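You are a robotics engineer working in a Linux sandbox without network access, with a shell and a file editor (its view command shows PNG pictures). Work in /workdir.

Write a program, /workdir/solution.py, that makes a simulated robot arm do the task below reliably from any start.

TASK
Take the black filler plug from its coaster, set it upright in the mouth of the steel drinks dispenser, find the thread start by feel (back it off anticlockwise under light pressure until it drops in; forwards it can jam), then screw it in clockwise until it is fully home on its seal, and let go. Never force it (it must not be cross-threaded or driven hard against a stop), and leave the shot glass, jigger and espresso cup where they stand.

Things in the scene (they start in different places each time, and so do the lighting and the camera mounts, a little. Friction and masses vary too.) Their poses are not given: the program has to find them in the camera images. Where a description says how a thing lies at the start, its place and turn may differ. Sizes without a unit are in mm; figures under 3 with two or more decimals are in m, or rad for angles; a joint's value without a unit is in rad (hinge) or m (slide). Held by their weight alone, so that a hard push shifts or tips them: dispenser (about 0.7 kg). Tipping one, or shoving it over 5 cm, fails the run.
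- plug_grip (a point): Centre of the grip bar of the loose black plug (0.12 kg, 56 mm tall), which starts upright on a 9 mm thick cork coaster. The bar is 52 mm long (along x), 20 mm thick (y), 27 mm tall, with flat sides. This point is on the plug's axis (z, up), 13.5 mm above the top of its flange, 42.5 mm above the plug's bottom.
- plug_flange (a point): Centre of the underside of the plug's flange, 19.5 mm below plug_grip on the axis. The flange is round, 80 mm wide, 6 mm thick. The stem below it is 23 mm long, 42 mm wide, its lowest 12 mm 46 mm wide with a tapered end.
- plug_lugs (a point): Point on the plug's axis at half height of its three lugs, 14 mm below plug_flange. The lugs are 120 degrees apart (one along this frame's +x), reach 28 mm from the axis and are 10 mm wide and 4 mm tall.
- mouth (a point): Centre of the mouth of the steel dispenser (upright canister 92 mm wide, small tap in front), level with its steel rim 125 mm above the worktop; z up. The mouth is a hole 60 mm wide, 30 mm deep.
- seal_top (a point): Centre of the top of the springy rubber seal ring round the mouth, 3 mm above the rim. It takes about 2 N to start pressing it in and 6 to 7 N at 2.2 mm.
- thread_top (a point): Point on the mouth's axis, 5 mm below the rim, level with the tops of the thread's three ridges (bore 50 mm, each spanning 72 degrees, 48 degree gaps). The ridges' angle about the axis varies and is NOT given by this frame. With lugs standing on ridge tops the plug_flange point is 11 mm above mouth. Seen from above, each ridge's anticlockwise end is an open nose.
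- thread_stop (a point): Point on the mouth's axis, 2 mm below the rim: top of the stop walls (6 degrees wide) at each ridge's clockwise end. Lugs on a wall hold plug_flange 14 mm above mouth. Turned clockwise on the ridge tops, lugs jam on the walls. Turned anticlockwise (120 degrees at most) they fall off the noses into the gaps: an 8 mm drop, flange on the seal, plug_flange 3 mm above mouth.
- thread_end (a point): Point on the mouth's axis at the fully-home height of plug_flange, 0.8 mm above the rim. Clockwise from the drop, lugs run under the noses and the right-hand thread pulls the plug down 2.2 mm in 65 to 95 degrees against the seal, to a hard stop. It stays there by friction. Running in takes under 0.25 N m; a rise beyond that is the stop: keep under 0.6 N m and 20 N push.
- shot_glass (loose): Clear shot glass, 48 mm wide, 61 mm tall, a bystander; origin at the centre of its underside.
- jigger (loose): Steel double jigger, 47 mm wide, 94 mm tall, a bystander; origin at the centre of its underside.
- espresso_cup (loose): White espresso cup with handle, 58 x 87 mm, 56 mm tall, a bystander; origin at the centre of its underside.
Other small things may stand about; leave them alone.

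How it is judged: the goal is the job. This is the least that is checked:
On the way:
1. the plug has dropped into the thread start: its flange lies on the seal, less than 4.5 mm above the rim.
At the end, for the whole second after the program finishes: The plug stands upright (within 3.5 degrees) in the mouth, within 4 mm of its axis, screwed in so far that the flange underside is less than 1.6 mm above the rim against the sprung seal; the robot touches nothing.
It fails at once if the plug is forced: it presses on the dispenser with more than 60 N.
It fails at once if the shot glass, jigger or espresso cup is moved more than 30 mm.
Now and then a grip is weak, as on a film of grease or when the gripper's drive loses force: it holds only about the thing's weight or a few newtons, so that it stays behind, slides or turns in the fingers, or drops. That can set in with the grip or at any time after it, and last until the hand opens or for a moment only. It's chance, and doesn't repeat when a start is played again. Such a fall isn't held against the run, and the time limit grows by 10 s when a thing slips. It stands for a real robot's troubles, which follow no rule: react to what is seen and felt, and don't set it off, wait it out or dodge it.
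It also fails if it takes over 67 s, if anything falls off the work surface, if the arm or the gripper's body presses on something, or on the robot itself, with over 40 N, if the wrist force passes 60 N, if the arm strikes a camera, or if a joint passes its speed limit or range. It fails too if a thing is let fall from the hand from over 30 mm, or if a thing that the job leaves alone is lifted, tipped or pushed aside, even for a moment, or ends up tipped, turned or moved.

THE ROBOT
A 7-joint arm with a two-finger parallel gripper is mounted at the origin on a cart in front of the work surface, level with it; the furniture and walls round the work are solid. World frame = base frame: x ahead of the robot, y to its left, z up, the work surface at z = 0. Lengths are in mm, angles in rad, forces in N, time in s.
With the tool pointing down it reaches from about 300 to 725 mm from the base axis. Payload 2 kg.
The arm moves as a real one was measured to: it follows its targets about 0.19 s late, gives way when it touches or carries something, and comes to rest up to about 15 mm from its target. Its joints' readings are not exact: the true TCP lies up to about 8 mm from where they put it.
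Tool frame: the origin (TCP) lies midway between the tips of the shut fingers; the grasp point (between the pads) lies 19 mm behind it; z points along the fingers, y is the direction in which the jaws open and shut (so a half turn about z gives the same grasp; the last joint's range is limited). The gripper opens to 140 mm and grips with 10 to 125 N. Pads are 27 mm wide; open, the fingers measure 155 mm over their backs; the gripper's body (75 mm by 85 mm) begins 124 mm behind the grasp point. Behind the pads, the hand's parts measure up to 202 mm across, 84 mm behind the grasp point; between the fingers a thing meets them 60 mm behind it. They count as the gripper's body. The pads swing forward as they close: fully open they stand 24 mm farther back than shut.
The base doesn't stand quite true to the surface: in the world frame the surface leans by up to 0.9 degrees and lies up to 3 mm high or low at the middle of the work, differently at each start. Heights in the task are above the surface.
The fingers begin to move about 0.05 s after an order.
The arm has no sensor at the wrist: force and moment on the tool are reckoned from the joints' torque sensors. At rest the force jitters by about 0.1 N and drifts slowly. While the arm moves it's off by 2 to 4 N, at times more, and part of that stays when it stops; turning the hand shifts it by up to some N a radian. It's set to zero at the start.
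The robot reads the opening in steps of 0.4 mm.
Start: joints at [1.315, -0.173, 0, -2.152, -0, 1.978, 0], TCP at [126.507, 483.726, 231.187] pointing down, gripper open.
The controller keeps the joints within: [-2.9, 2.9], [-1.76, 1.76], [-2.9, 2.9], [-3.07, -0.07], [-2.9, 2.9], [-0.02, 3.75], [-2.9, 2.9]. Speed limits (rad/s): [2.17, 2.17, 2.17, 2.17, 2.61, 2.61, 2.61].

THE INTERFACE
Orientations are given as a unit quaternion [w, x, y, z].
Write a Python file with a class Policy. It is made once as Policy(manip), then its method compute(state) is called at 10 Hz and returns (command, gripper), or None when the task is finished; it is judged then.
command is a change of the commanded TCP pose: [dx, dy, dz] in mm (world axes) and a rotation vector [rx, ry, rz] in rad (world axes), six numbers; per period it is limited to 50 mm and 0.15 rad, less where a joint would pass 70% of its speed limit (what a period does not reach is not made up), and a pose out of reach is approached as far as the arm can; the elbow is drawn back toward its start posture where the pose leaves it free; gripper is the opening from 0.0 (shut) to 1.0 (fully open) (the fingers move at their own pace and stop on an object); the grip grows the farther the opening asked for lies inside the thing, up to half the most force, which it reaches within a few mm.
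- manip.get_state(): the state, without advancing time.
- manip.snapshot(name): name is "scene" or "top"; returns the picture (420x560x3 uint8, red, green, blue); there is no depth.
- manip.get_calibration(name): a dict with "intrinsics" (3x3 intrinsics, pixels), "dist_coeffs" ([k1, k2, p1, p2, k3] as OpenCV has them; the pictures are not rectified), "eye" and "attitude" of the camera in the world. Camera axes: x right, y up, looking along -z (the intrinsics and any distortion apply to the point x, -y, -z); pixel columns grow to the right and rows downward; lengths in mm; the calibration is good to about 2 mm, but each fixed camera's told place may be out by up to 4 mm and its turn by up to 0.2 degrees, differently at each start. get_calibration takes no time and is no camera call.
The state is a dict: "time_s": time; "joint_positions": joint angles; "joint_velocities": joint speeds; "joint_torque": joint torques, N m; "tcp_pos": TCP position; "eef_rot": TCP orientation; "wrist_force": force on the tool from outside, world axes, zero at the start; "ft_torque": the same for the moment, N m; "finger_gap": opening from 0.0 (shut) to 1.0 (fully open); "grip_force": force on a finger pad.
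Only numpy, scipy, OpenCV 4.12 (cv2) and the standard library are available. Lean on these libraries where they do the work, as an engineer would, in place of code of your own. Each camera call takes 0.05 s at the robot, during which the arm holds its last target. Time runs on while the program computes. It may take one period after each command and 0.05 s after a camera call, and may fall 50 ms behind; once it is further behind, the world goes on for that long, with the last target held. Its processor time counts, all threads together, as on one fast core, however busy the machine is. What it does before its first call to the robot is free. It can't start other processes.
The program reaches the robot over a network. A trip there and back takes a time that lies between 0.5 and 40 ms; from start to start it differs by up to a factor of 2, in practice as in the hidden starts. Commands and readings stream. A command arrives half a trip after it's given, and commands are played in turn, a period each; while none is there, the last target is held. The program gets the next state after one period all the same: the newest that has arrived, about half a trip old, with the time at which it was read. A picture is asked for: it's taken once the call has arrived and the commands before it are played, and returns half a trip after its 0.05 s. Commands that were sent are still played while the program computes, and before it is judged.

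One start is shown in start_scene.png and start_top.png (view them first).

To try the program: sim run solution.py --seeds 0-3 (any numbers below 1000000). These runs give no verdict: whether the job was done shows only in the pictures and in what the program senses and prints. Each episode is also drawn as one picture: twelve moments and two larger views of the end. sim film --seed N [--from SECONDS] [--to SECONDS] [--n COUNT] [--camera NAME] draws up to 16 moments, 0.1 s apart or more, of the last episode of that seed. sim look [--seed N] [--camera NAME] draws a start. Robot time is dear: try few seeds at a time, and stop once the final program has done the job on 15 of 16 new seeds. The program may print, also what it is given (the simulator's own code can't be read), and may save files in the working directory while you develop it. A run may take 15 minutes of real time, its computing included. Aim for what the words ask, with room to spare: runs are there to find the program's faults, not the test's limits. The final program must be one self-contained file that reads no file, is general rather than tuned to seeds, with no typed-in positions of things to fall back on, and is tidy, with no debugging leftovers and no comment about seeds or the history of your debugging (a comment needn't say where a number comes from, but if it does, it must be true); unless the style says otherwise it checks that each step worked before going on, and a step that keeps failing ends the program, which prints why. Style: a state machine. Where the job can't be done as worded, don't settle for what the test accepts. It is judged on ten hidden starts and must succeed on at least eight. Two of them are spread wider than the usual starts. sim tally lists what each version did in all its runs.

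```bash
cd /workdir; ls -la; sim --help; nproc; python3 -V
```

View /workdir/start_scene.png

View /workdir/start_top.png

```text
total 716
drwxr-xr-x  3 agent agent   4096 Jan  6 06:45 .
drwxr-xr-x 23 root  root    4096 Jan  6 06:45 ..
drwxr-xr-x  2 agent agent   4096 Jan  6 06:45 pics
-rw-r--r--  1 agent agent 362208 Jan  1  1970 start_scene.png
-rw-r--r--  1 agent agent 352357 Jan  1  1970 start_top.png
usage: sim [-h] {run,look,film,tally} ...

positional arguments:
  {run,look,film,tally}

options:
  -h, --help            show this help message and exit
4
Python 3.13.15
```

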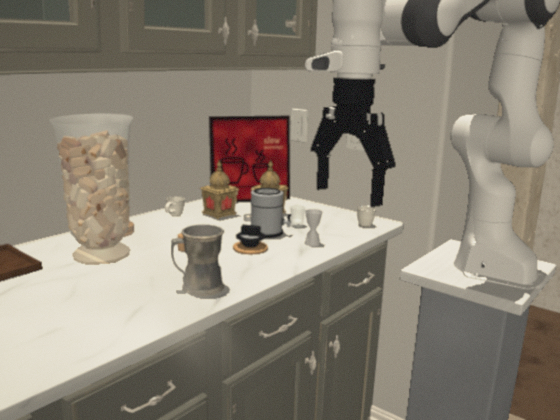

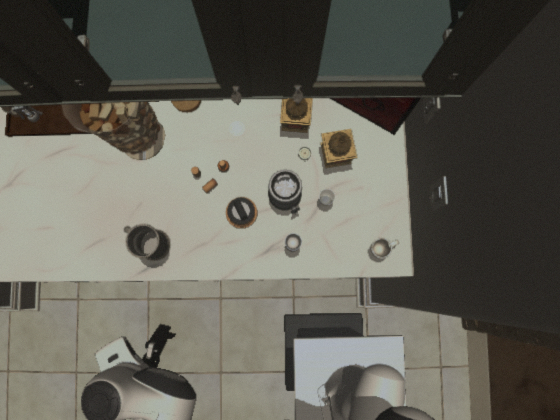

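```bash
cd /workdir; ls pics; for c in run look film tally; do sim $c -h; done; python3 -c "import cv2,scipy,numpy;print(cv2.__version__,scipy.__version__,numpy.__version__)"; pip list 2>/dev/null; sim tally
```

```bash
cd /workdir; python3 -c "
import cv2
a=cv2.imread('start_top.png')[140:270,200:350];b=cv2.imread('start_scene.png')[160:290,200:350]
import numpy as np
cv2.imwrite('z.png',cv2.resize(np.hstack([a,b]),None,fx=6,fy=6,interpolation=cv2.INTER_CUBIC))"
```

View /workdir/z.png

```text
usage: sim run [-h] [--seeds SEEDS] [--film] program

positional arguments:
  program

options:
  -h, --help     show this help message and exit
  --seeds SEEDS
  --film
usage: sim look [-h] [--seed SEED] [--camera CAMERA]

options:
  -h, --help       show this help message and exit
  --seed SEED
  --camera CAMERA
usage: sim film [-h] [--seed SEED] [--from START] [--to STOP] [--n N]
                [--camera CAMERA]

options:
  -h, --help       show this help message and exit
  --seed SEED
  --from START
  --to STOP
  --n N
  --camera CAMERA
usage: sim tally [-h] [program]

positional arguments:
  program

options:
  -h, --help  show this help message and exit
4.12.0 1.16.1 2.3.5
no runs yet
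```

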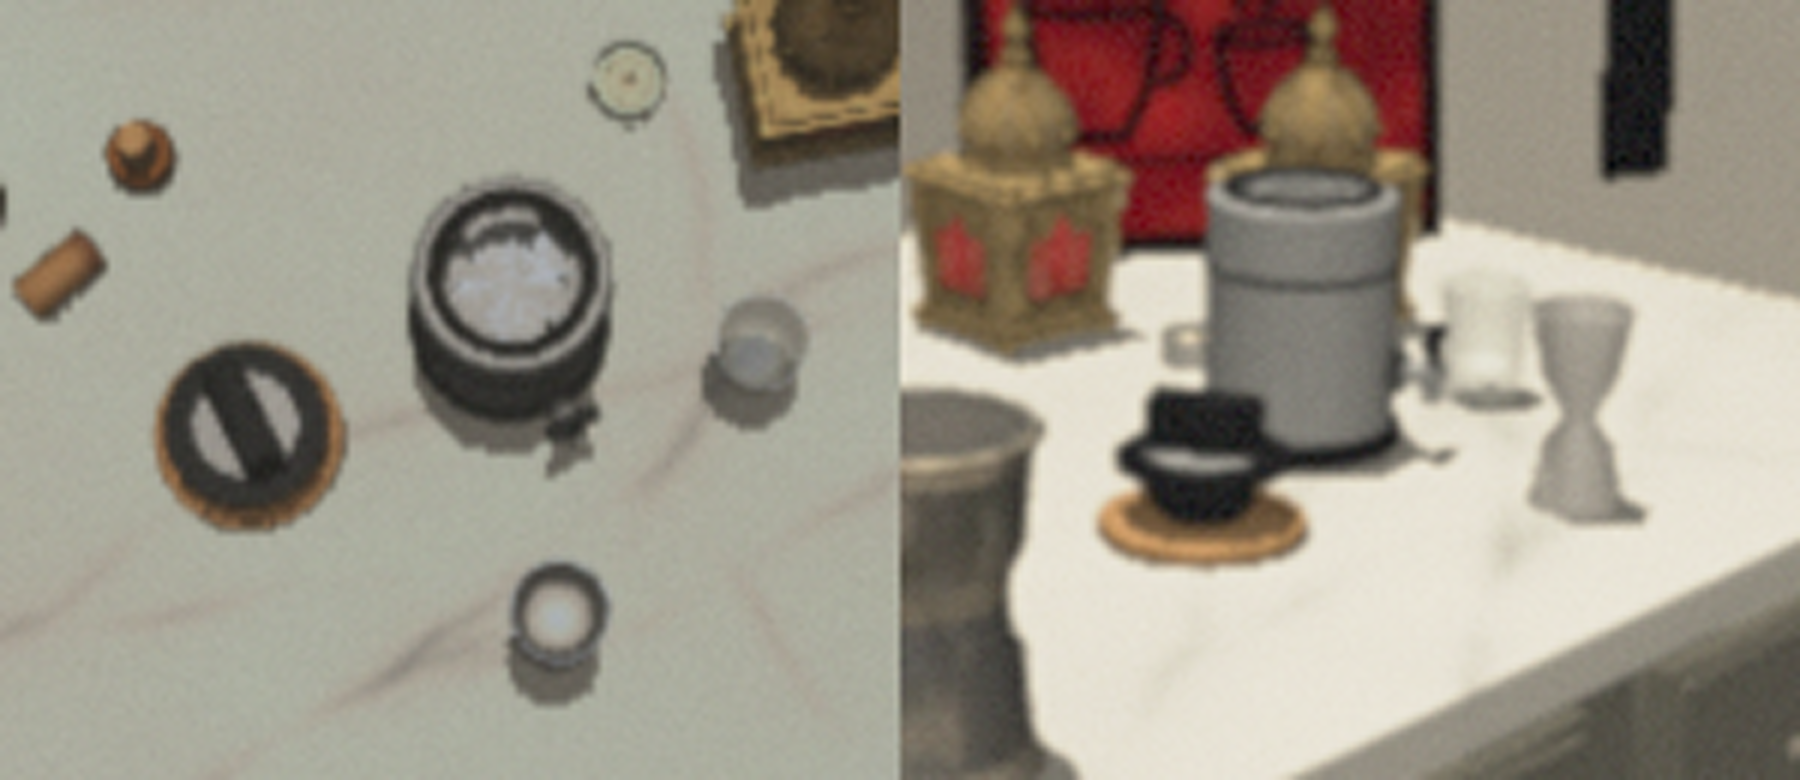

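```bash
cd /workdir; mkdir -p data; cat > grab.py <<'E'
import numpy as np, pickle, os, time
class Policy:
    def __init__(s,m): s.m=m
    def compute(s,st):
        d={'st':st}
        for n in('top','scene'):
            d[n]=[s.m.snapshot(n) for _ in range(3)]; d['c'+n]=s.m.get_calibration(n)
        k=len(os.listdir('/workdir/data'))
        fn='/workdir/data/g%d.pkl'%time.time_ns()
        pickle.dump(d,open(fn,'wb')); print(fn, d['ctop'],d['cscene'],st)
        return None
E
time sim run grab.py --seeds 0-11 > grab.log; head -60 grab.log; ls data pics
```

```text
seed 0: ran (1.79 s)
  peaks (forces smoothed over 0.04 s; joint_speed as a share of its limit): {'wrist_N': 0.03, 'joint_speed': 0.0}
  printed:
    /workdir/data/g1799217965078969169.pkl {'intrinsics': array([[481.66188129,   0.        , 281.35136693],
           [  0.        , 481.66188129, 209.20126978],
           [  0.        ,   0.        ,   1.        ]]), 'dist_coeffs': array([-0.09804834,  0.        ,  0.        ,  0.        ,  0.        ]), 'eye': array([ 331.55981829,  200.71383036, 1404.32570425]), 'attitude': array([ 0.70663044,  0.05196832, -0.04746668, -0.7040736 ])} {'intrinsics': array([[545.31743829,   0.        , 275.92075547],
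           [  0.        , 545.31743829, 200.15675806],
           [  0.        ,   0.        ,   1.        ]]), 'dist_coeffs': array([-0.09577353,  0.        ,  0.        ,  0.        ,  0.        ]), 'eye': array([-418.70943675, 1301.41092921,  500.15102757]), 'attitude': array([-0.25254726, -0.20946325,  0.56673007,  0.75575264])} {'time_s': 0.0, 'joint_positions': array([ 1.31499025e+00, -1.74412835e-01,  1.91640964e-05, -2.15334154e+00,
           -8.34245538e-08,  1.97839872e+00,  1.87951991e-05]), 'joint_velocities': array([-0.00205802, -0.00107778, -0.00173554, -0.00037644,  0.00094729,
            0.00292539,  0.00013417]), 'joint_torque': array([ -0.07027203, -25.66664588,  -0.24041736,  23.95147424,
             0.644217  ,   2.56212353,   0.08159618]), 'tcp_pos': array([126.35980015, 483.18114832, 230.92523158]), 'eef_rot': array([ 1.63296098e-04,  7.91525470e-01,  6.11136123e-01, -2.08704701e-04]), 'wrist_force': array([0., 0., 0.]), 'ft_torque': array([-0.00415663, -0.00268866, -0.00625222]), 'grip_force': 0.0, 'finger_gap': 0.999}
seed 1: ran (1.82 s)
  peaks (forces smoothed over 0.04 s; joint_speed as a share of its limit): {'wrist_N': 0.04, 'joint_speed': 0.0}
  printed:
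    /workdir/data/g1799217965249618092.pkl {'intrinsics': array([[481.66188129,   0.        , 281.35136693],
           [  0.        , 481.66188129, 209.20126978],
           [  0.        ,   0.        ,   1.        ]]), 'dist_coeffs': array([-0.09804834,  0.        ,  0.        ,  0.        ,  0.        ]), 'eye': array([ 350.82819497,  202.14205704, 1400.50926267]), 'attitude': array([-0.69946729, -0.03394171,  0.03946289,  0.71276654])} {'intrinsics': array([[545.31743829,   0.        , 275.92075547],
           [  0.        , 545.31743829, 200.15675806],
           [  0.        ,   0.        ,   1.        ]]), 'dist_coeffs': array([-0.09577353,  0.        ,  0.        ,  0.        ,  0.        ]), 'eye': array([-397.35166871, 1323.75561602,  502.75916473]), 'attitude': array([-0.27353802, -0.202856  ,  0.56715505,  0.74990769])} {'time_s': 0.0, 'joint_positions': array([ 1.31500218e+00, -1.74390541e-01,  2.35402762e-06, -2.15334429e+00,
            3.25820855e-06,  1.97843036e+00, -4.91369617e-06]), 'joint_velocities': array([-0.00181674,  0.00022632,  0.0022291 ,  0.0018321 ,  0.00127389,
            0.00176571,  0.00076549]), 'joint_torque': array([ -0.32476874, -25.31353834,  -0.53332309,  24.02294316,
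             0.6435137 ,   2.59357889,   0.08257075]), 'tcp_pos': array([126.36275626, 483.18828252, 230.91557489]), 'eef_rot': array([ 1.58910156e-04,  7.91520045e-01,  6.11143150e-01, -2.07926601e-04]), 'wrist_force': array([0., 0., 0.]), 'ft_torque': array([ 0.00616976, -0.01411612,  0.0041764 ]), 'grip_force': 0.0, 'finger_gap': 0.999}
seed 2: ran (1.74 s)
  peaks (forces smoothed over 0.04 s; joint_speed as a share of its limit): {'wrist_N': 0.03, 'joint_speed': 0.0}
  printed:
    /workdir/data/g1799217965056618582.pkl {'intrinsics': array([[481.66188129,   0.        , 281.35136693],
           [  0.        , 481.66188129, 209.20126978],
           [  0.        ,   0.        ,   1.        ]]), 'dist_coeffs': array([-0.09804834,  0.        ,  0.        ,  0.        ,  0.        ]), 'eye': array([ 314.20313867,  179.59722142, 1424.0692832 ]), 'attitude': array([-0.69472097, -0.05413319,  0.04374167,  0.71590435])} {'intrinsics': array([[545.31743829,   0.        , 275.92075547],
           [  0.        , 545.31743829, 200.15675806],
           [  0.        ,   0.        ,   1.        ]]), 'dist_coeffs': array([-0.09577353,  0.        ,  0.        ,  0.        ,  0.        ]), 'eye': array([-424.18843473, 1298.4051517 ,  507.01584285]), 'attitude': array([-0.26774723, -0.20471544,  0.5655473 ,  0.75270131])} {'time_s': 0.0, 'joint_positions': array([ 1.31501798e+00, -1.74404053e-01,  1.01342272e-05, -2.15334516e+00,
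           -9.73745831e-06,  1.97844187e+00,  2.98379391e-06]), 'joint_velocities': array([ 0.00129377,  0.00043929,  0.00148397, -0.00196684,  0.00109219,
            0.00052995,  0.00023556]), 'joint_torque': array([-8.59455165e-03, -2.57444681e+01, -1.75208902e-01,  2.39360234e+01,
            6.47522149e-01,  2.55577845e+00,  7.44505765e-02]), 'tcp_pos': array([126.35643881, 483.19514858, 230.92292179]), 'eef_rot': array([ 1.56790074e-04,  7.91513715e-01,  6.11151353e-01, -1.94309791e-04]), 'wrist_force': array([0., 0., 0.]), 'ft_torque': array([ 0.00155383,  0.00810644, -0.00441507]), 'grip_force': 0.0, 'finger_gap': 0.999}
seed 3: ran (1.77 s)
  peaks (forces smoothed over 0.04 s; joint_speed as a share of its limit): {'wrist_N': 0.05, 'joint_speed': 0.0}
  printed:
    /workdir/data/g1799217964985798900.pkl {'intrinsics': array([[481.66188129,   0.        , 281.35136693],
           [  0.        , 481.66188129, 209.20126978],
           [  0.        ,   0.        ,   1.        ]]), 'dist_coeffs': array([-0.09804834,  0.        ,  0.        ,  0.        ,  0.        ]), 'eye': array([ 312.33053659,  187.74958736, 1415.46963159]), 'attitude': array([-0.70077875, -0.05208657,  0.04578385,  0.70999998])} {'intrinsics': array([[545.31743829,   0.        , 275.92075547],
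           [  0.        , 545.31743829, 200.15675806],
           [  0.        ,   0.        ,   1.        ]]), 'dist_coeffs': array([-0.09577353,  0.        ,  0.        ,  0.        ,  0.        ]), 'eye': array([-421.34932597, 1312.71623141,  491.37197508]), 'attitude': array([-0.2730105 , -0.20502879,  0.57433452,  0.74402172])} {'time_s': 0.0, 'joint_positions': array([ 1.31500627e+00, -1.74402992e-01, -1.91719629e-06, -2.15334351e+00,
            1.98059112e-05,  1.97842450e+00,  6.76310447e-06]), 'joint_velocities': array([ 0.00039839,  0.0008576 , -0.00012572, -0.00101794, -0.00011882,
           -0.00064715,  0.00016937]), 'joint_torque': array([  0.33836788, -25.65976777,   0.22898495,  23.94394857,
             0.66194583,   2.56552953,   0.08162152]), 'tcp_pos': array([126.35802843, 483.18905217, 230.92164911]), 'eef_rot': array([ 1.50354115e-04,  7.91525656e-01,  6.11135884e-01, -2.09876807e-04]), 'wrist_force': array([0., 0., 0.]), 'ft_torque': array([-0.00410624, -0.00570842, -0.00872916]), 'grip_force': 0.0, 'finger_gap': 0.999}
seed 4: ran (1.73 s)
  peaks (forces smoothed over 0.04 s; joint_speed as a share of its limit): {'wrist_N': 0.03, 'joint_speed': 0.0}
  printed:
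    /workdir/data/g1799217975372781290.pkl {'intrinsics': array([[481.66188129,   0.        , 281.35136693],
           [  0.        , 481.66188129, 209.20126978],
           [  0.        ,   0.        ,   1.        ]]), 'dist_coeffs': array([-0.09804834,  0.        ,  0.        ,  0.        ,  0.        ]), 'eye': array([ 347.54289293,  203.18886011, 1400.49669572]), 'attitude': array([-0.69454735, -0.04399518,  0.05082159,  0.71629992])} {'intrinsics': array([[545.31743829,   0.        , 275.92075547],
           [  0.        , 545.31743829, 200.15675806],
           [  0.        ,   0.        ,   1.        ]]), 'dist_coeffs': array([-0.09577353,  0.        ,  0.        ,  0.        ,  0.        ]), 'eye': array([-402.69380406, 1327.64459694,  520.43270698]), 'attitude': array([-0.27364446, -0.19581719,  0.56664338,  0.75212341])} {'time_s': 0.0, 'joint_positions': array([ 1.31500496e+00, -1.74388929e-01,  6.73436570e-06, -2.15332431e+00,
            5.68840309e-06,  1.97842346e+00, -1.95012312e-05]), 'joint_velocities': array([-6.23300249e-04, -1.72556821e-03, -9.24026617e-04, -2.51081800e-04,
            7.44892600e-04, -5.43321594e-04,  5.60905160e-05]), 'joint_torque': array([ -0.22279318, -25.30093923,  -0.4233125 ,  24.02187447,
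             0.64090061,   2.60187145,   0.07399414]), 'tcp_pos': array([126.36023682, 483.19509879, 230.92361534]), 'eef_rot': array([ 1.54823541e-04,  7.91513717e-01,  6.11151349e-01, -2.03838709e-04]), 'wrist_force': array([0., 0., 0.]), 'ft_torque': array([ 0.0162137 , -0.01164535,  0.01741166]), 'grip_force': 0.0, 'finger_gap': 0.999}
seed 5: ran (1.79 s)
  peaks (forces smoothed over 0.04 s; joint_speed as a share of its limit): {'wrist_N': 0.04, 'joint_speed': 0.0}
  printed:
    /workdir/data/g1799217975391944885.pkl {'intrinsics': array([[481.66188129,   0.        , 281.35136693],
           [  0.        , 481.66188129, 209.20126978],
data:
g1799217964985798900.pkl
g1799217965056618582.pkl
g1799217965078969169.pkl
g1799217965249618092.pkl
g1799217975372781290.pkl
g1799217975391944885.pkl
g1799217975608159103.pkl
g1799217976279970444.pkl
g1799217984919897258.pkl
g1799217985331669811.pkl
g1799217985863707223.pkl
g1799217986411716618.pkl

pics:

real	0m31.140s
user	0m0.024s
sys	0m0.008s
```

```bash
cd /workdir; grep -o '/workdir/data/g[0-9]*.pkl' grab.log | awk '{print "mv",$1,"data/s"NR-1".pkl"}' | sh; python3 -c "
import cv2,pickle,numpy as np
D=[pickle.load(open(f'data/s{i}.pkl','rb')) for i in range(12)]
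for n,sl in(('top',np.s_[80:300,120:430]),('scene',np.s_[130:330,130:420])):
  t=[cv2.resize(d[n][0][sl][...,::-1],None,fx=1.6,fy=1.6,interpolation=cv2.INTER_CUBIC) for d in D]
  cv2.imwrite(n+'.png',np.vstack([np.hstack(t[i:i+4]) for i in(0,4,8)]))
print(np.std(D[0]['top'][0].astype(float)-D[0]['top'][1])/1.41)
"
```

View /workdir/top.png

View /workdir/scene.png

```text
1.914746136213515
```

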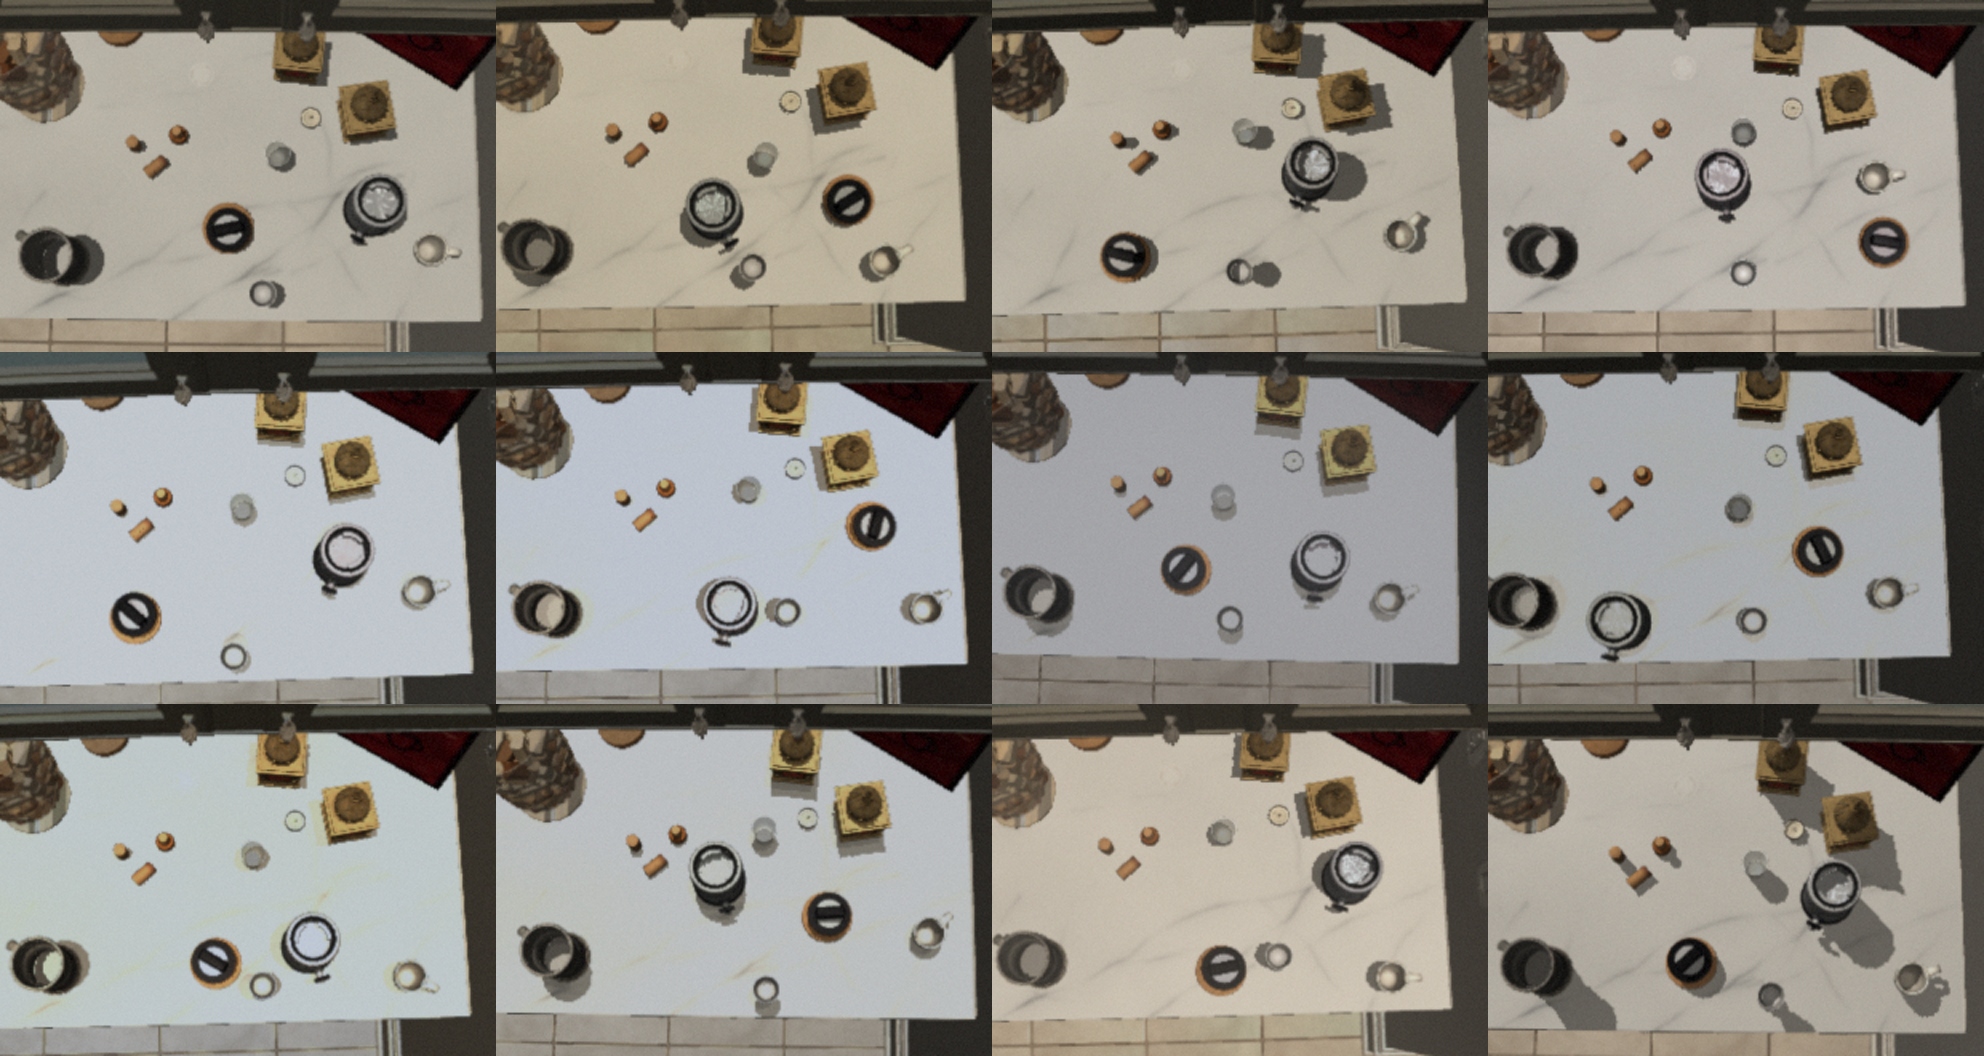

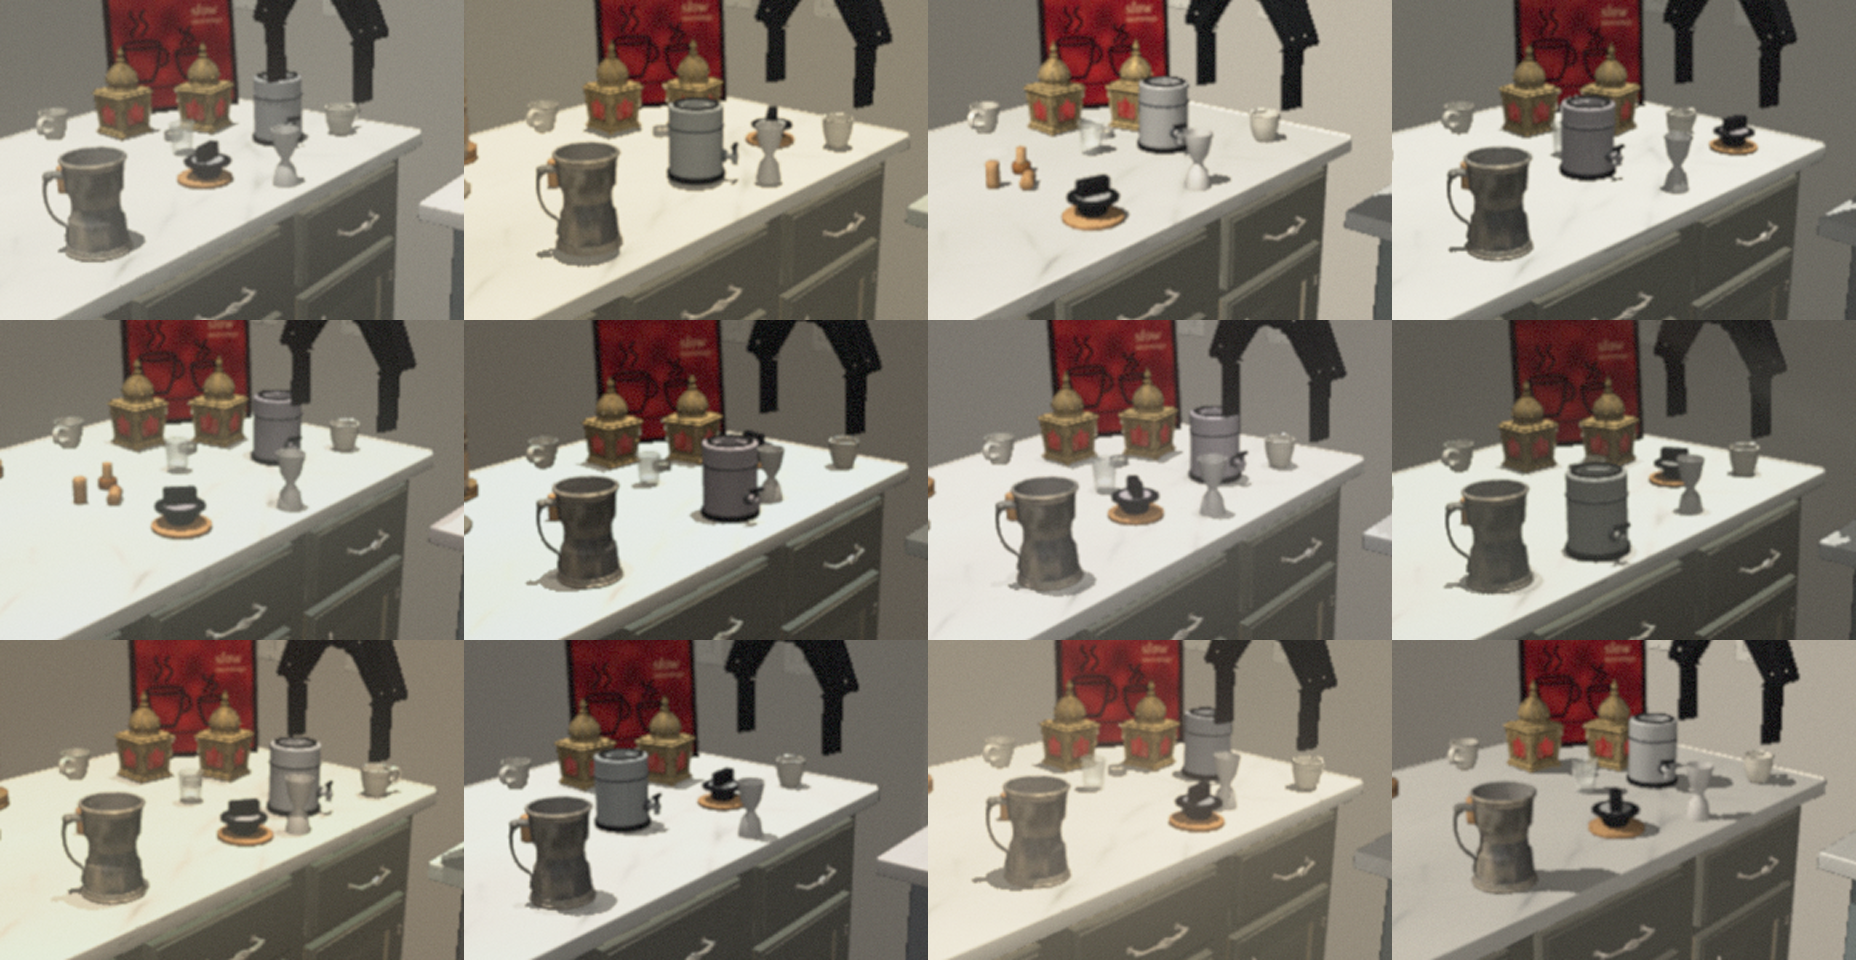

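```bash
cd /workdir; cat > vis0.py <<'E'
import cv2,pickle,numpy as np
from scipy.spatial.transform import Rotation as Rot
class Camera:
    def __init__(s,c):
        s.K=np.array(c['intrinsics']);s.D=np.array(c['dist_coeffs']);s.eye=np.array(c['eye'])
        s.R=np.diag([1,-1,-1.])@Rot.from_quat(c['attitude'],scalar_first=True).as_matrix().T
    def proj(s,P):
        p=(P-s.eye)@s.R.T; u=p[...,:2]/p[...,2:]; r2=(u**2).sum(-1,keepdims=True)
        return u*(1+s.D[0]*r2)*s.K[0,0]+s.K[:2,2]
    def ortho(s,im,xs,ys,z):
        X,Y=np.meshgrid(xs,ys,indexing='ij'); uv=s.proj(np.dstack([X,Y,np.full_like(X,z)])).astype(np.float32)
        return cv2.remap(im,uv,None,cv2.INTER_CUBIC)
if __name__=='__main__':
  T=[[],[]]
  for i in range(12):
    d=pickle.load(open(f'data/s{i}.pkl','rb'));c=Camera(d['ctop']);im=np.mean(d['top'],0).astype(np.float32)
    xs=np.arange(250,750,2.);ys=np.arange(-400,600,2.)
    r=np.hypot(*np.mgrid[-24:25,-24:25])*2
    out=[]
    for k,(z,t,m) in enumerate([(38,np.where(r<27,.5,np.where(r<40,0,.7)),r<46),(127,np.where((r>31)&(r<39),0,1.),(r>20)&(r<46))]):
        o=c.ortho(im,xs,ys,z)[...,0]
        s=cv2.matchTemplate(o,cv2.GaussianBlur(t.astype(np.float32),(0,0),1),cv2.TM_CCOEFF_NORMED,mask=m.astype(np.float32)); s[~np.isfinite(s)]=0
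        a,b=np.unravel_index(s.argmax(),s.shape);x,y=xs[a+24],ys[b+24];out+=[x,y,round(float(s.max()),2)]
        g=np.arange(60,-60,-.4)
        T[k].append(c.ortho(im,x+g,y+g,z)[...,::-1])
    print(i,*out)
  cv2.imwrite('z.png',np.vstack([np.hstack(t[i:i+6]) for t in T for i in(0,6)]).clip(0,255).astype(np.uint8))
E
python3 vis0.py
```

View /workdir/z.png

```text
0 484.0 264.0 0.66 526.0 4.0 0.86
1 500.0 22.0 0.67 490.0 260.0 0.8
2 428.0 430.0 0.61 570.0 88.0 0.81
3 438.0 -46.0 0.67 550.0 240.0 0.83
4 440.0 410.0 0.71 532.0 40.0 0.85
5 572.0 -26.0 0.67 428.0 238.0 0.88
6 484.0 310.0 0.67 500.0 66.0 0.84
7 514.0 42.0 0.67 394.0 396.0 0.85
8 430.0 270.0 0.7 456.0 98.0 0.89
9 512.0 78.0 0.61 580.0 282.0 0.78
10 408.0 228.0 0.73 572.0 -8.0 0.76
11 440.0 300.0 0.67 558.0 52.0 0.75
```

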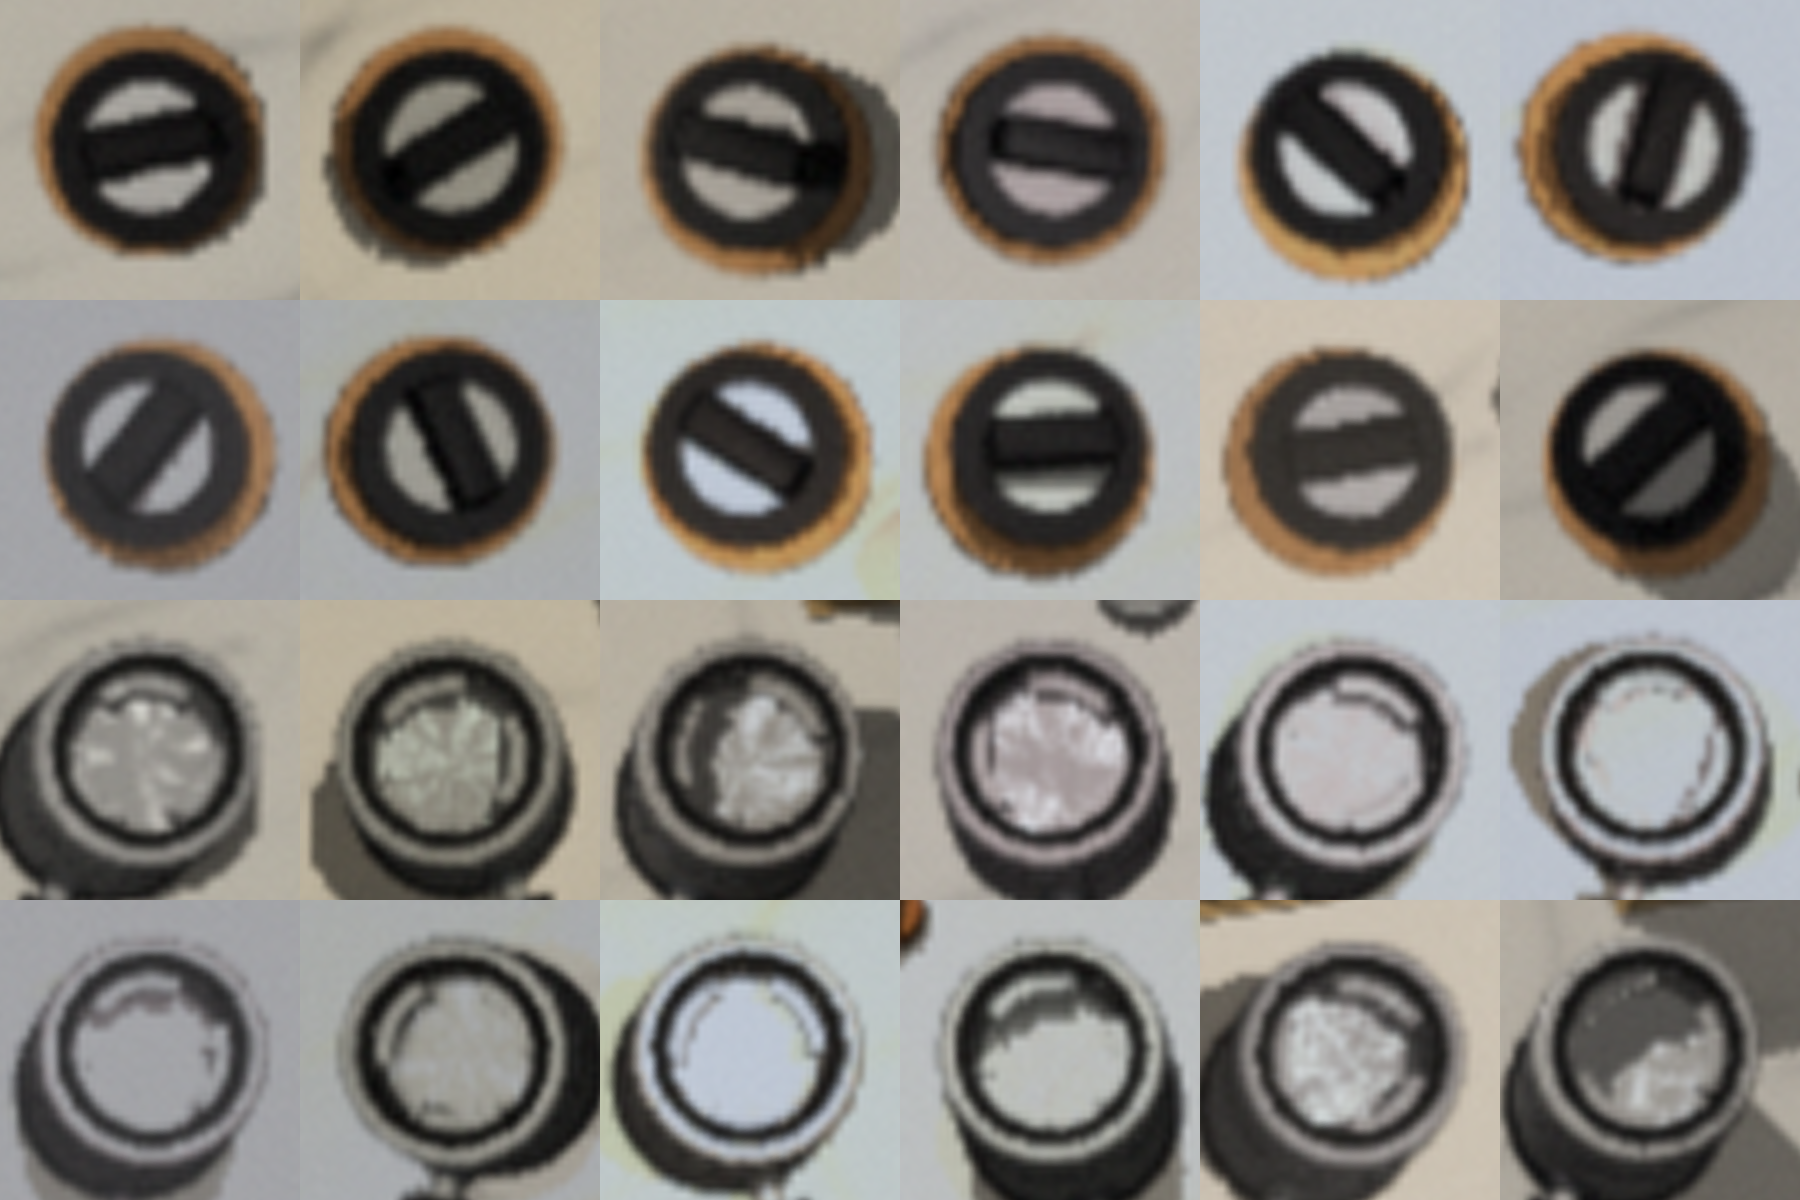

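```bash
cd /workdir; cat > percep.py <<'E'
import cv2
import numpy as np
from scipy.optimize import least_squares
from scipy.spatial.transform import Rotation

# Sizes of the things, mm.
COASTER_H = 9.0
FLANGE_TOP = 29.0        # above the plug's bottom
FLANGE_H = 6.0
FLANGE_R = 40.0
INLAY_R = 27.0           # bright disc on the flange, as measured in the pictures
BAR_L, BAR_W, BAR_H = 52.0, 20.0, 27.0
RIM_Z = 125.0
RIM_R = 46.0
SEAL_H = 3.0
SEAL_R = (31.0, 39.0)    # inner and outer, as measured in the pictures
REACH = (280.0, 760.0)


def unit(angle):
    return np.stack([np.cos(angle), np.sin(angle)], axis=-1)


class TopView:
    """A picture from the top camera, read out at world points."""

    STEP = 2.0  # mm per cell of the search maps

    def __init__(self, picture, calibration):
        self.red = np.ascontiguousarray(picture[..., 0], np.float32)
        self.blue = np.ascontiguousarray(picture[..., 2], np.float32)
        self.intrinsics = np.asarray(calibration["intrinsics"], float)
        self.distortion = np.asarray(calibration["dist_coeffs"], float)
        self.eye = np.asarray(calibration["eye"], float)
        attitude = Rotation.from_quat(calibration["attitude"], scalar_first=True)
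        self.to_camera = np.diag([1.0, -1.0, -1.0]) @ attitude.as_matrix().T

    def sample(self, channel, xy, z):
        """Brightness at a 2-D array of points xy on the level z."""
        points = np.dstack([xy, np.full(xy.shape[:2], z)]).reshape(-1, 3)
        pixels, _ = cv2.projectPoints((points - self.eye) @ self.to_camera.T, np.zeros(3), np.zeros(3),
                                      self.intrinsics, self.distortion)
        return cv2.remap(channel, pixels.reshape(xy.shape).astype(np.float32), None, cv2.INTER_CUBIC)

    def plan(self, low, high, z):
        """Rectified blue channel over a box on the level z."""
        size = ((high - low) / self.STEP).astype(int) + 1
        cells = np.array([[0, 1.0, 0], [1.0, 0, 0], [0, 0, 0]]) * self.STEP
        cells[:, 2] = np.append(low, z) - self.eye
        map_x, map_y = cv2.initUndistortRectifyMap(self.intrinsics, self.distortion,
                                                   np.linalg.inv(self.to_camera @ cells), np.eye(3),
                                                   (int(size[1]), int(size[0])), cv2.CV_32FC1)
        return cv2.remap(self.blue, map_x, map_y, cv2.INTER_LINEAR)

    def candidates(self, templates, mask, z, near=None, count=4):
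        """Places within reach (or round `near`) that look most like one of the templates."""
        half = mask.shape[0] // 2
        if near is None:
            low, high = np.array([200.0, -REACH[1]]), np.array([REACH[1], REACH[1]])
        else:
            low, high = near - 30.0, near + 30.0
        plan = self.plan(low - half * self.STEP, high + half * self.STEP, z)
        plan -= plan.mean()
        mask = mask.astype(np.float32)
        total = cv2.matchTemplate(plan, mask, cv2.TM_CCORR)
        spread = cv2.matchTemplate(plan * plan, mask, cv2.TM_CCORR) - total ** 2 / mask.sum()
        spread = np.sqrt(np.maximum(spread, 0) + mask.sum() * 8.0 ** 2)  # flat patches score low
        score = np.full_like(total, -1.0)
        for template in templates:
            template = cv2.GaussianBlur(template.astype(np.float32), (0, 0), 0.8)
            template = (template - template[mask > 0].mean()) * mask
            template /= np.linalg.norm(template)
            score = np.maximum(score, cv2.matchTemplate(plan, template, cv2.TM_CCORR) / spread)
        places = low + self.STEP * np.dstack(np.indices(score.shape))
        distance = np.linalg.norm(places, axis=2)
        score[(distance < REACH[0]) | (distance > REACH[1])] = -1.0
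        found = []
        for _ in range(count):
            best = np.unravel_index(score.argmax(), score.shape)
            found.append((places[best], float(score[best])))
            score[np.linalg.norm(places - places[best], axis=2) < 30.0] = -1.0
        return found

    def edge_points(self, channel, centre, radius, z, angles, sign):
        """Points of steepest outward rise (sign 1) or fall (sign -1) near a circle."""
        radii = radius + np.arange(-5.0, 5.01, 0.25)
        rays = self.sample(channel, centre + radii[None, :, None] * unit(angles)[:, None, :], z)
        slope = sign * cv2.Sobel(cv2.GaussianBlur(rays, (9, 1), 2.0), cv2.CV_32F, 1, 0, ksize=1) * 2
        steepest = slope.argmax(axis=1)
        good = (steepest > 3) & (steepest < len(radii) - 4) & (slope.max(axis=1) > 4.0)
        return centre + radii[steepest[good], None] * unit(angles[good])

    @staticmethod
    def fit_circles(rings, centre):
        """Common centre of rings of edge points, their radii and the count of points that fit."""
        def misfit(p):
            return np.concatenate([np.linalg.norm(ring - p[:2], axis=1) - r for ring, r in zip(rings, p[2:])])
        radii = [np.median(np.linalg.norm(ring - centre, axis=1)) for ring in rings]
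        fit = least_squares(misfit, np.append(centre, radii), loss="soft_l1", f_scale=0.6)
        return fit.x[:2], fit.x[2:], int((np.abs(fit.fun) < 1.5).sum())

    def bar_yaw(self, centre, z):
        """Direction of the grip bar, and how well the dark band across the inlay matches it."""
        grid = np.dstack(np.mgrid[-24:24.1:1.0, -24:24.1:1.0])
        inside = np.linalg.norm(grid, axis=2) < INLAY_R - 3
        seen = self.sample(self.blue, centre + grid, z)[inside]
        grid = grid[inside]
        parallax = (centre - self.eye[:2]) * BAR_H / (self.eye[2] - z - BAR_H)
        yaws = np.radians(np.arange(0.0, 180.0, 1.0))
        across = unit(yaws + np.pi / 2)
        shift = across @ parallax
        outside = np.abs(grid @ across.T - shift / 2) - (BAR_W + np.abs(shift)) / 2
        side = np.sign(grid @ across.T - shift / 2)
        bright = np.clip(outside / 4 + 0.5, 0, 1)
        match = np.empty(len(yaws))
        for i in range(len(yaws)):  # each half of the inlay has its own brightness: one may be in shade
            model = np.stack([np.ones(len(seen)), bright[:, i], bright[:, i] * side[:, i]], axis=1)
            gain, rest = np.linalg.lstsq(model, seen, rcond=None)[:2]
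            match[i] = 1 - rest[0] / (seen.var() * len(seen)) if gain[1] > abs(gain[2]) else 0.0
        return yaws[match.argmax()], match.max()

    def find_plug(self, base_z, near=None):
        """(xy, bar yaw) of the plug if it stands upright with its bottom at base_z, else None."""
        z = base_z + FLANGE_TOP
        grid = np.dstack(np.mgrid[-22:23, -22:23]) * self.STEP
        r = np.linalg.norm(grid, axis=2)
        templates = [(r < INLAY_R) & (np.abs(grid @ unit(a)) > BAR_W / 2 + 1)
                     for a in np.radians(np.arange(0, 180, 20))]
        for centre, score in self.candidates(templates, r < FLANGE_R - 2, z, near):
            if score < 0.5:
                break
            yaw, _ = self.bar_yaw(centre, z)
            arcs = yaw + np.radians(np.r_[45:136:5, 225:316:5])
            whole = np.radians(np.arange(0, 360, 5))
            for _ in range(2):
                rings = [self.edge_points(self.blue, centre, INLAY_R, z, arcs, -1),
                         self.edge_points(self.red, centre, FLANGE_R, z, whole, 1)]
                if min(map(len, rings)) < 15:
                    break
                centre, radii, inliers = self.fit_circles(rings, centre)
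            else:
                yaw, match = self.bar_yaw(centre, z)
                if DBG: print('  plug',centre.round(1),round(score,2),radii.round(1),inliers,round(match,2),round(np.degrees(yaw)))
                if match > 0.7 and inliers > 55 and np.abs(radii - (INLAY_R, FLANGE_R)).max() < 2.0:
                    return centre, yaw
        return None

    def find_mouth(self, near=None):
        """xy of the dispenser's mouth, from the dark seal ring on the bright rim, else None."""
        z = RIM_Z + SEAL_H / 2
        r = np.hypot(*np.mgrid[-24:25, -24:25]) * self.STEP
        template = (r < SEAL_R[0]) | (r > SEAL_R[1])
        angles = np.radians(np.arange(0, 360, 4))
        for centre, score in self.candidates([template], (r > 24) & (r < RIM_R), z, near):
            if score < 0.5:
                break
            for _ in range(2):
                ring = self.edge_points(self.blue, centre, SEAL_R[1], z, angles, 1)
                if len(ring) < 40:
                    break
                centre, radii, inliers = self.fit_circles([ring], centre)
            else:
                if DBG: print('  mouth',centre.round(1),round(score,2),radii.round(1),inliers)
                if inliers > 60 and abs(radii[0] - SEAL_R[1]) < 1.5 and not DBG==2:
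                    return centre
        return None
DBG=0
E
cat > tp.py <<'E'
import percep,pickle,numpy as np,time,glob,sys
percep.DBG=2
for f in sorted(glob.glob('data/s*.pkl')):
    d=pickle.load(open(f,'rb'));print(f)
    v=percep.TopView(np.mean(d['top'][:2],0),d['ctop'])
    t=time.process_time();v.find_plug(9);t1=time.process_time();v.find_mouth();print('   t',round(t1-t,2),round(time.process_time()-t1,2))
E
OMP_NUM_THREADS=1 python3 tp.py
```

```text
data/s0.pkl
  plug [484.7 263.1] 0.92 [26.1 40.7] 82 0.97 102
  mouth [526.    4.6] 0.85 [38.6] 90
  mouth [475.6 256.6] 0.58 [41.2] 56
   t 0.16 0.07
data/s1.pkl
  plug [501.1  22.1] 0.92 [26.  39.6] 103 0.98 122
  mouth [489.2 261. ] 0.8 [38.5] 90
  mouth [489.8  37.2] 0.56 [41.5] 59
   t 0.14 0.07
data/s10.pkl
  plug [407.3 227.7] 0.89 [25.8 40.4] 104 0.97 100
  mouth [571.2  -9.3] 0.75 [38.4] 90
  mouth [399.3 229.3] 0.56 [42.6] 82
   t 0.14 0.07
data/s11.pkl
  plug [439.5 300.4] 0.87 [25.8 39.3] 107 0.98 133
  mouth [559.6  52.9] 0.75 [38.6] 90
  mouth [425.5 291. ] 0.51 [42.5] 90
   t 0.14 0.07
data/s2.pkl
  plug [427.  430.3] 0.92 [26.2 40.2] 107 0.94 76
  mouth [570.   87.8] 0.81 [38.8] 90
  mouth [417.1 410.3] 0.54 [42.5] 86
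   t 0.14 0.07
data/s3.pkl
  plug [438.2 -46.6] 0.88 [25.8 40. ] 103 0.96 81
  mouth [550.2 240.4] 0.81 [38.6] 90
  mouth [430.1 -30.8] 0.62 [42.5] 89
   t 0.14 0.07
data/s4.pkl
  plug [439.3 410.9] 0.96 [25.9 39.9] 92 0.97 49
  mouth [531.8  38.9] 0.84 [38.3] 90
  mouth [429.4 397.7] 0.57 [40.8] 45
   t 0.14 0.07
data/s5.pkl
  plug [572.8 -26.2] 0.9 [25.8 39.9] 85 0.95 164
  mouth [429.1 237.9] 0.83 [38.2] 90
  mouth [556.4  -6.6] 0.59 [42.5] 83
   t 0.14 0.07
data/s6.pkl
  plug [484.2 310.8] 0.89 [25.8 40.4] 106 0.98 142
  mouth [500.2  64.7] 0.82 [38.8] 90
  mouth [472.1 298.8] 0.56 [42.4] 79
   t 0.14 0.07
data/s7.pkl
  plug [515.   42.2] 0.9 [25.8 40.5] 95 0.97 25
  mouth [393.7 394.8] 0.84 [38.5] 89
  mouth [501.4  56.3] 0.58 [42.7] 90
   t 0.14 0.07
data/s8.pkl
  plug [430.1 271. ] 0.91 [25.9 40.2] 101 0.97 59
  mouth [457.1  98.6] 0.84 [38.3] 89
  mouth [419.6 263.5] 0.6 [42.7] 88
   t 0.14 0.07
data/s9.pkl
  plug [512.9  78.6] 0.89 [25.9 39.9] 101 0.9 94
  mouth [580.7 281.8] 0.78 [38.5] 90
  mouth [495.6  90.4] 0.55 [42.7] 86
   t 0.14 0.07
```

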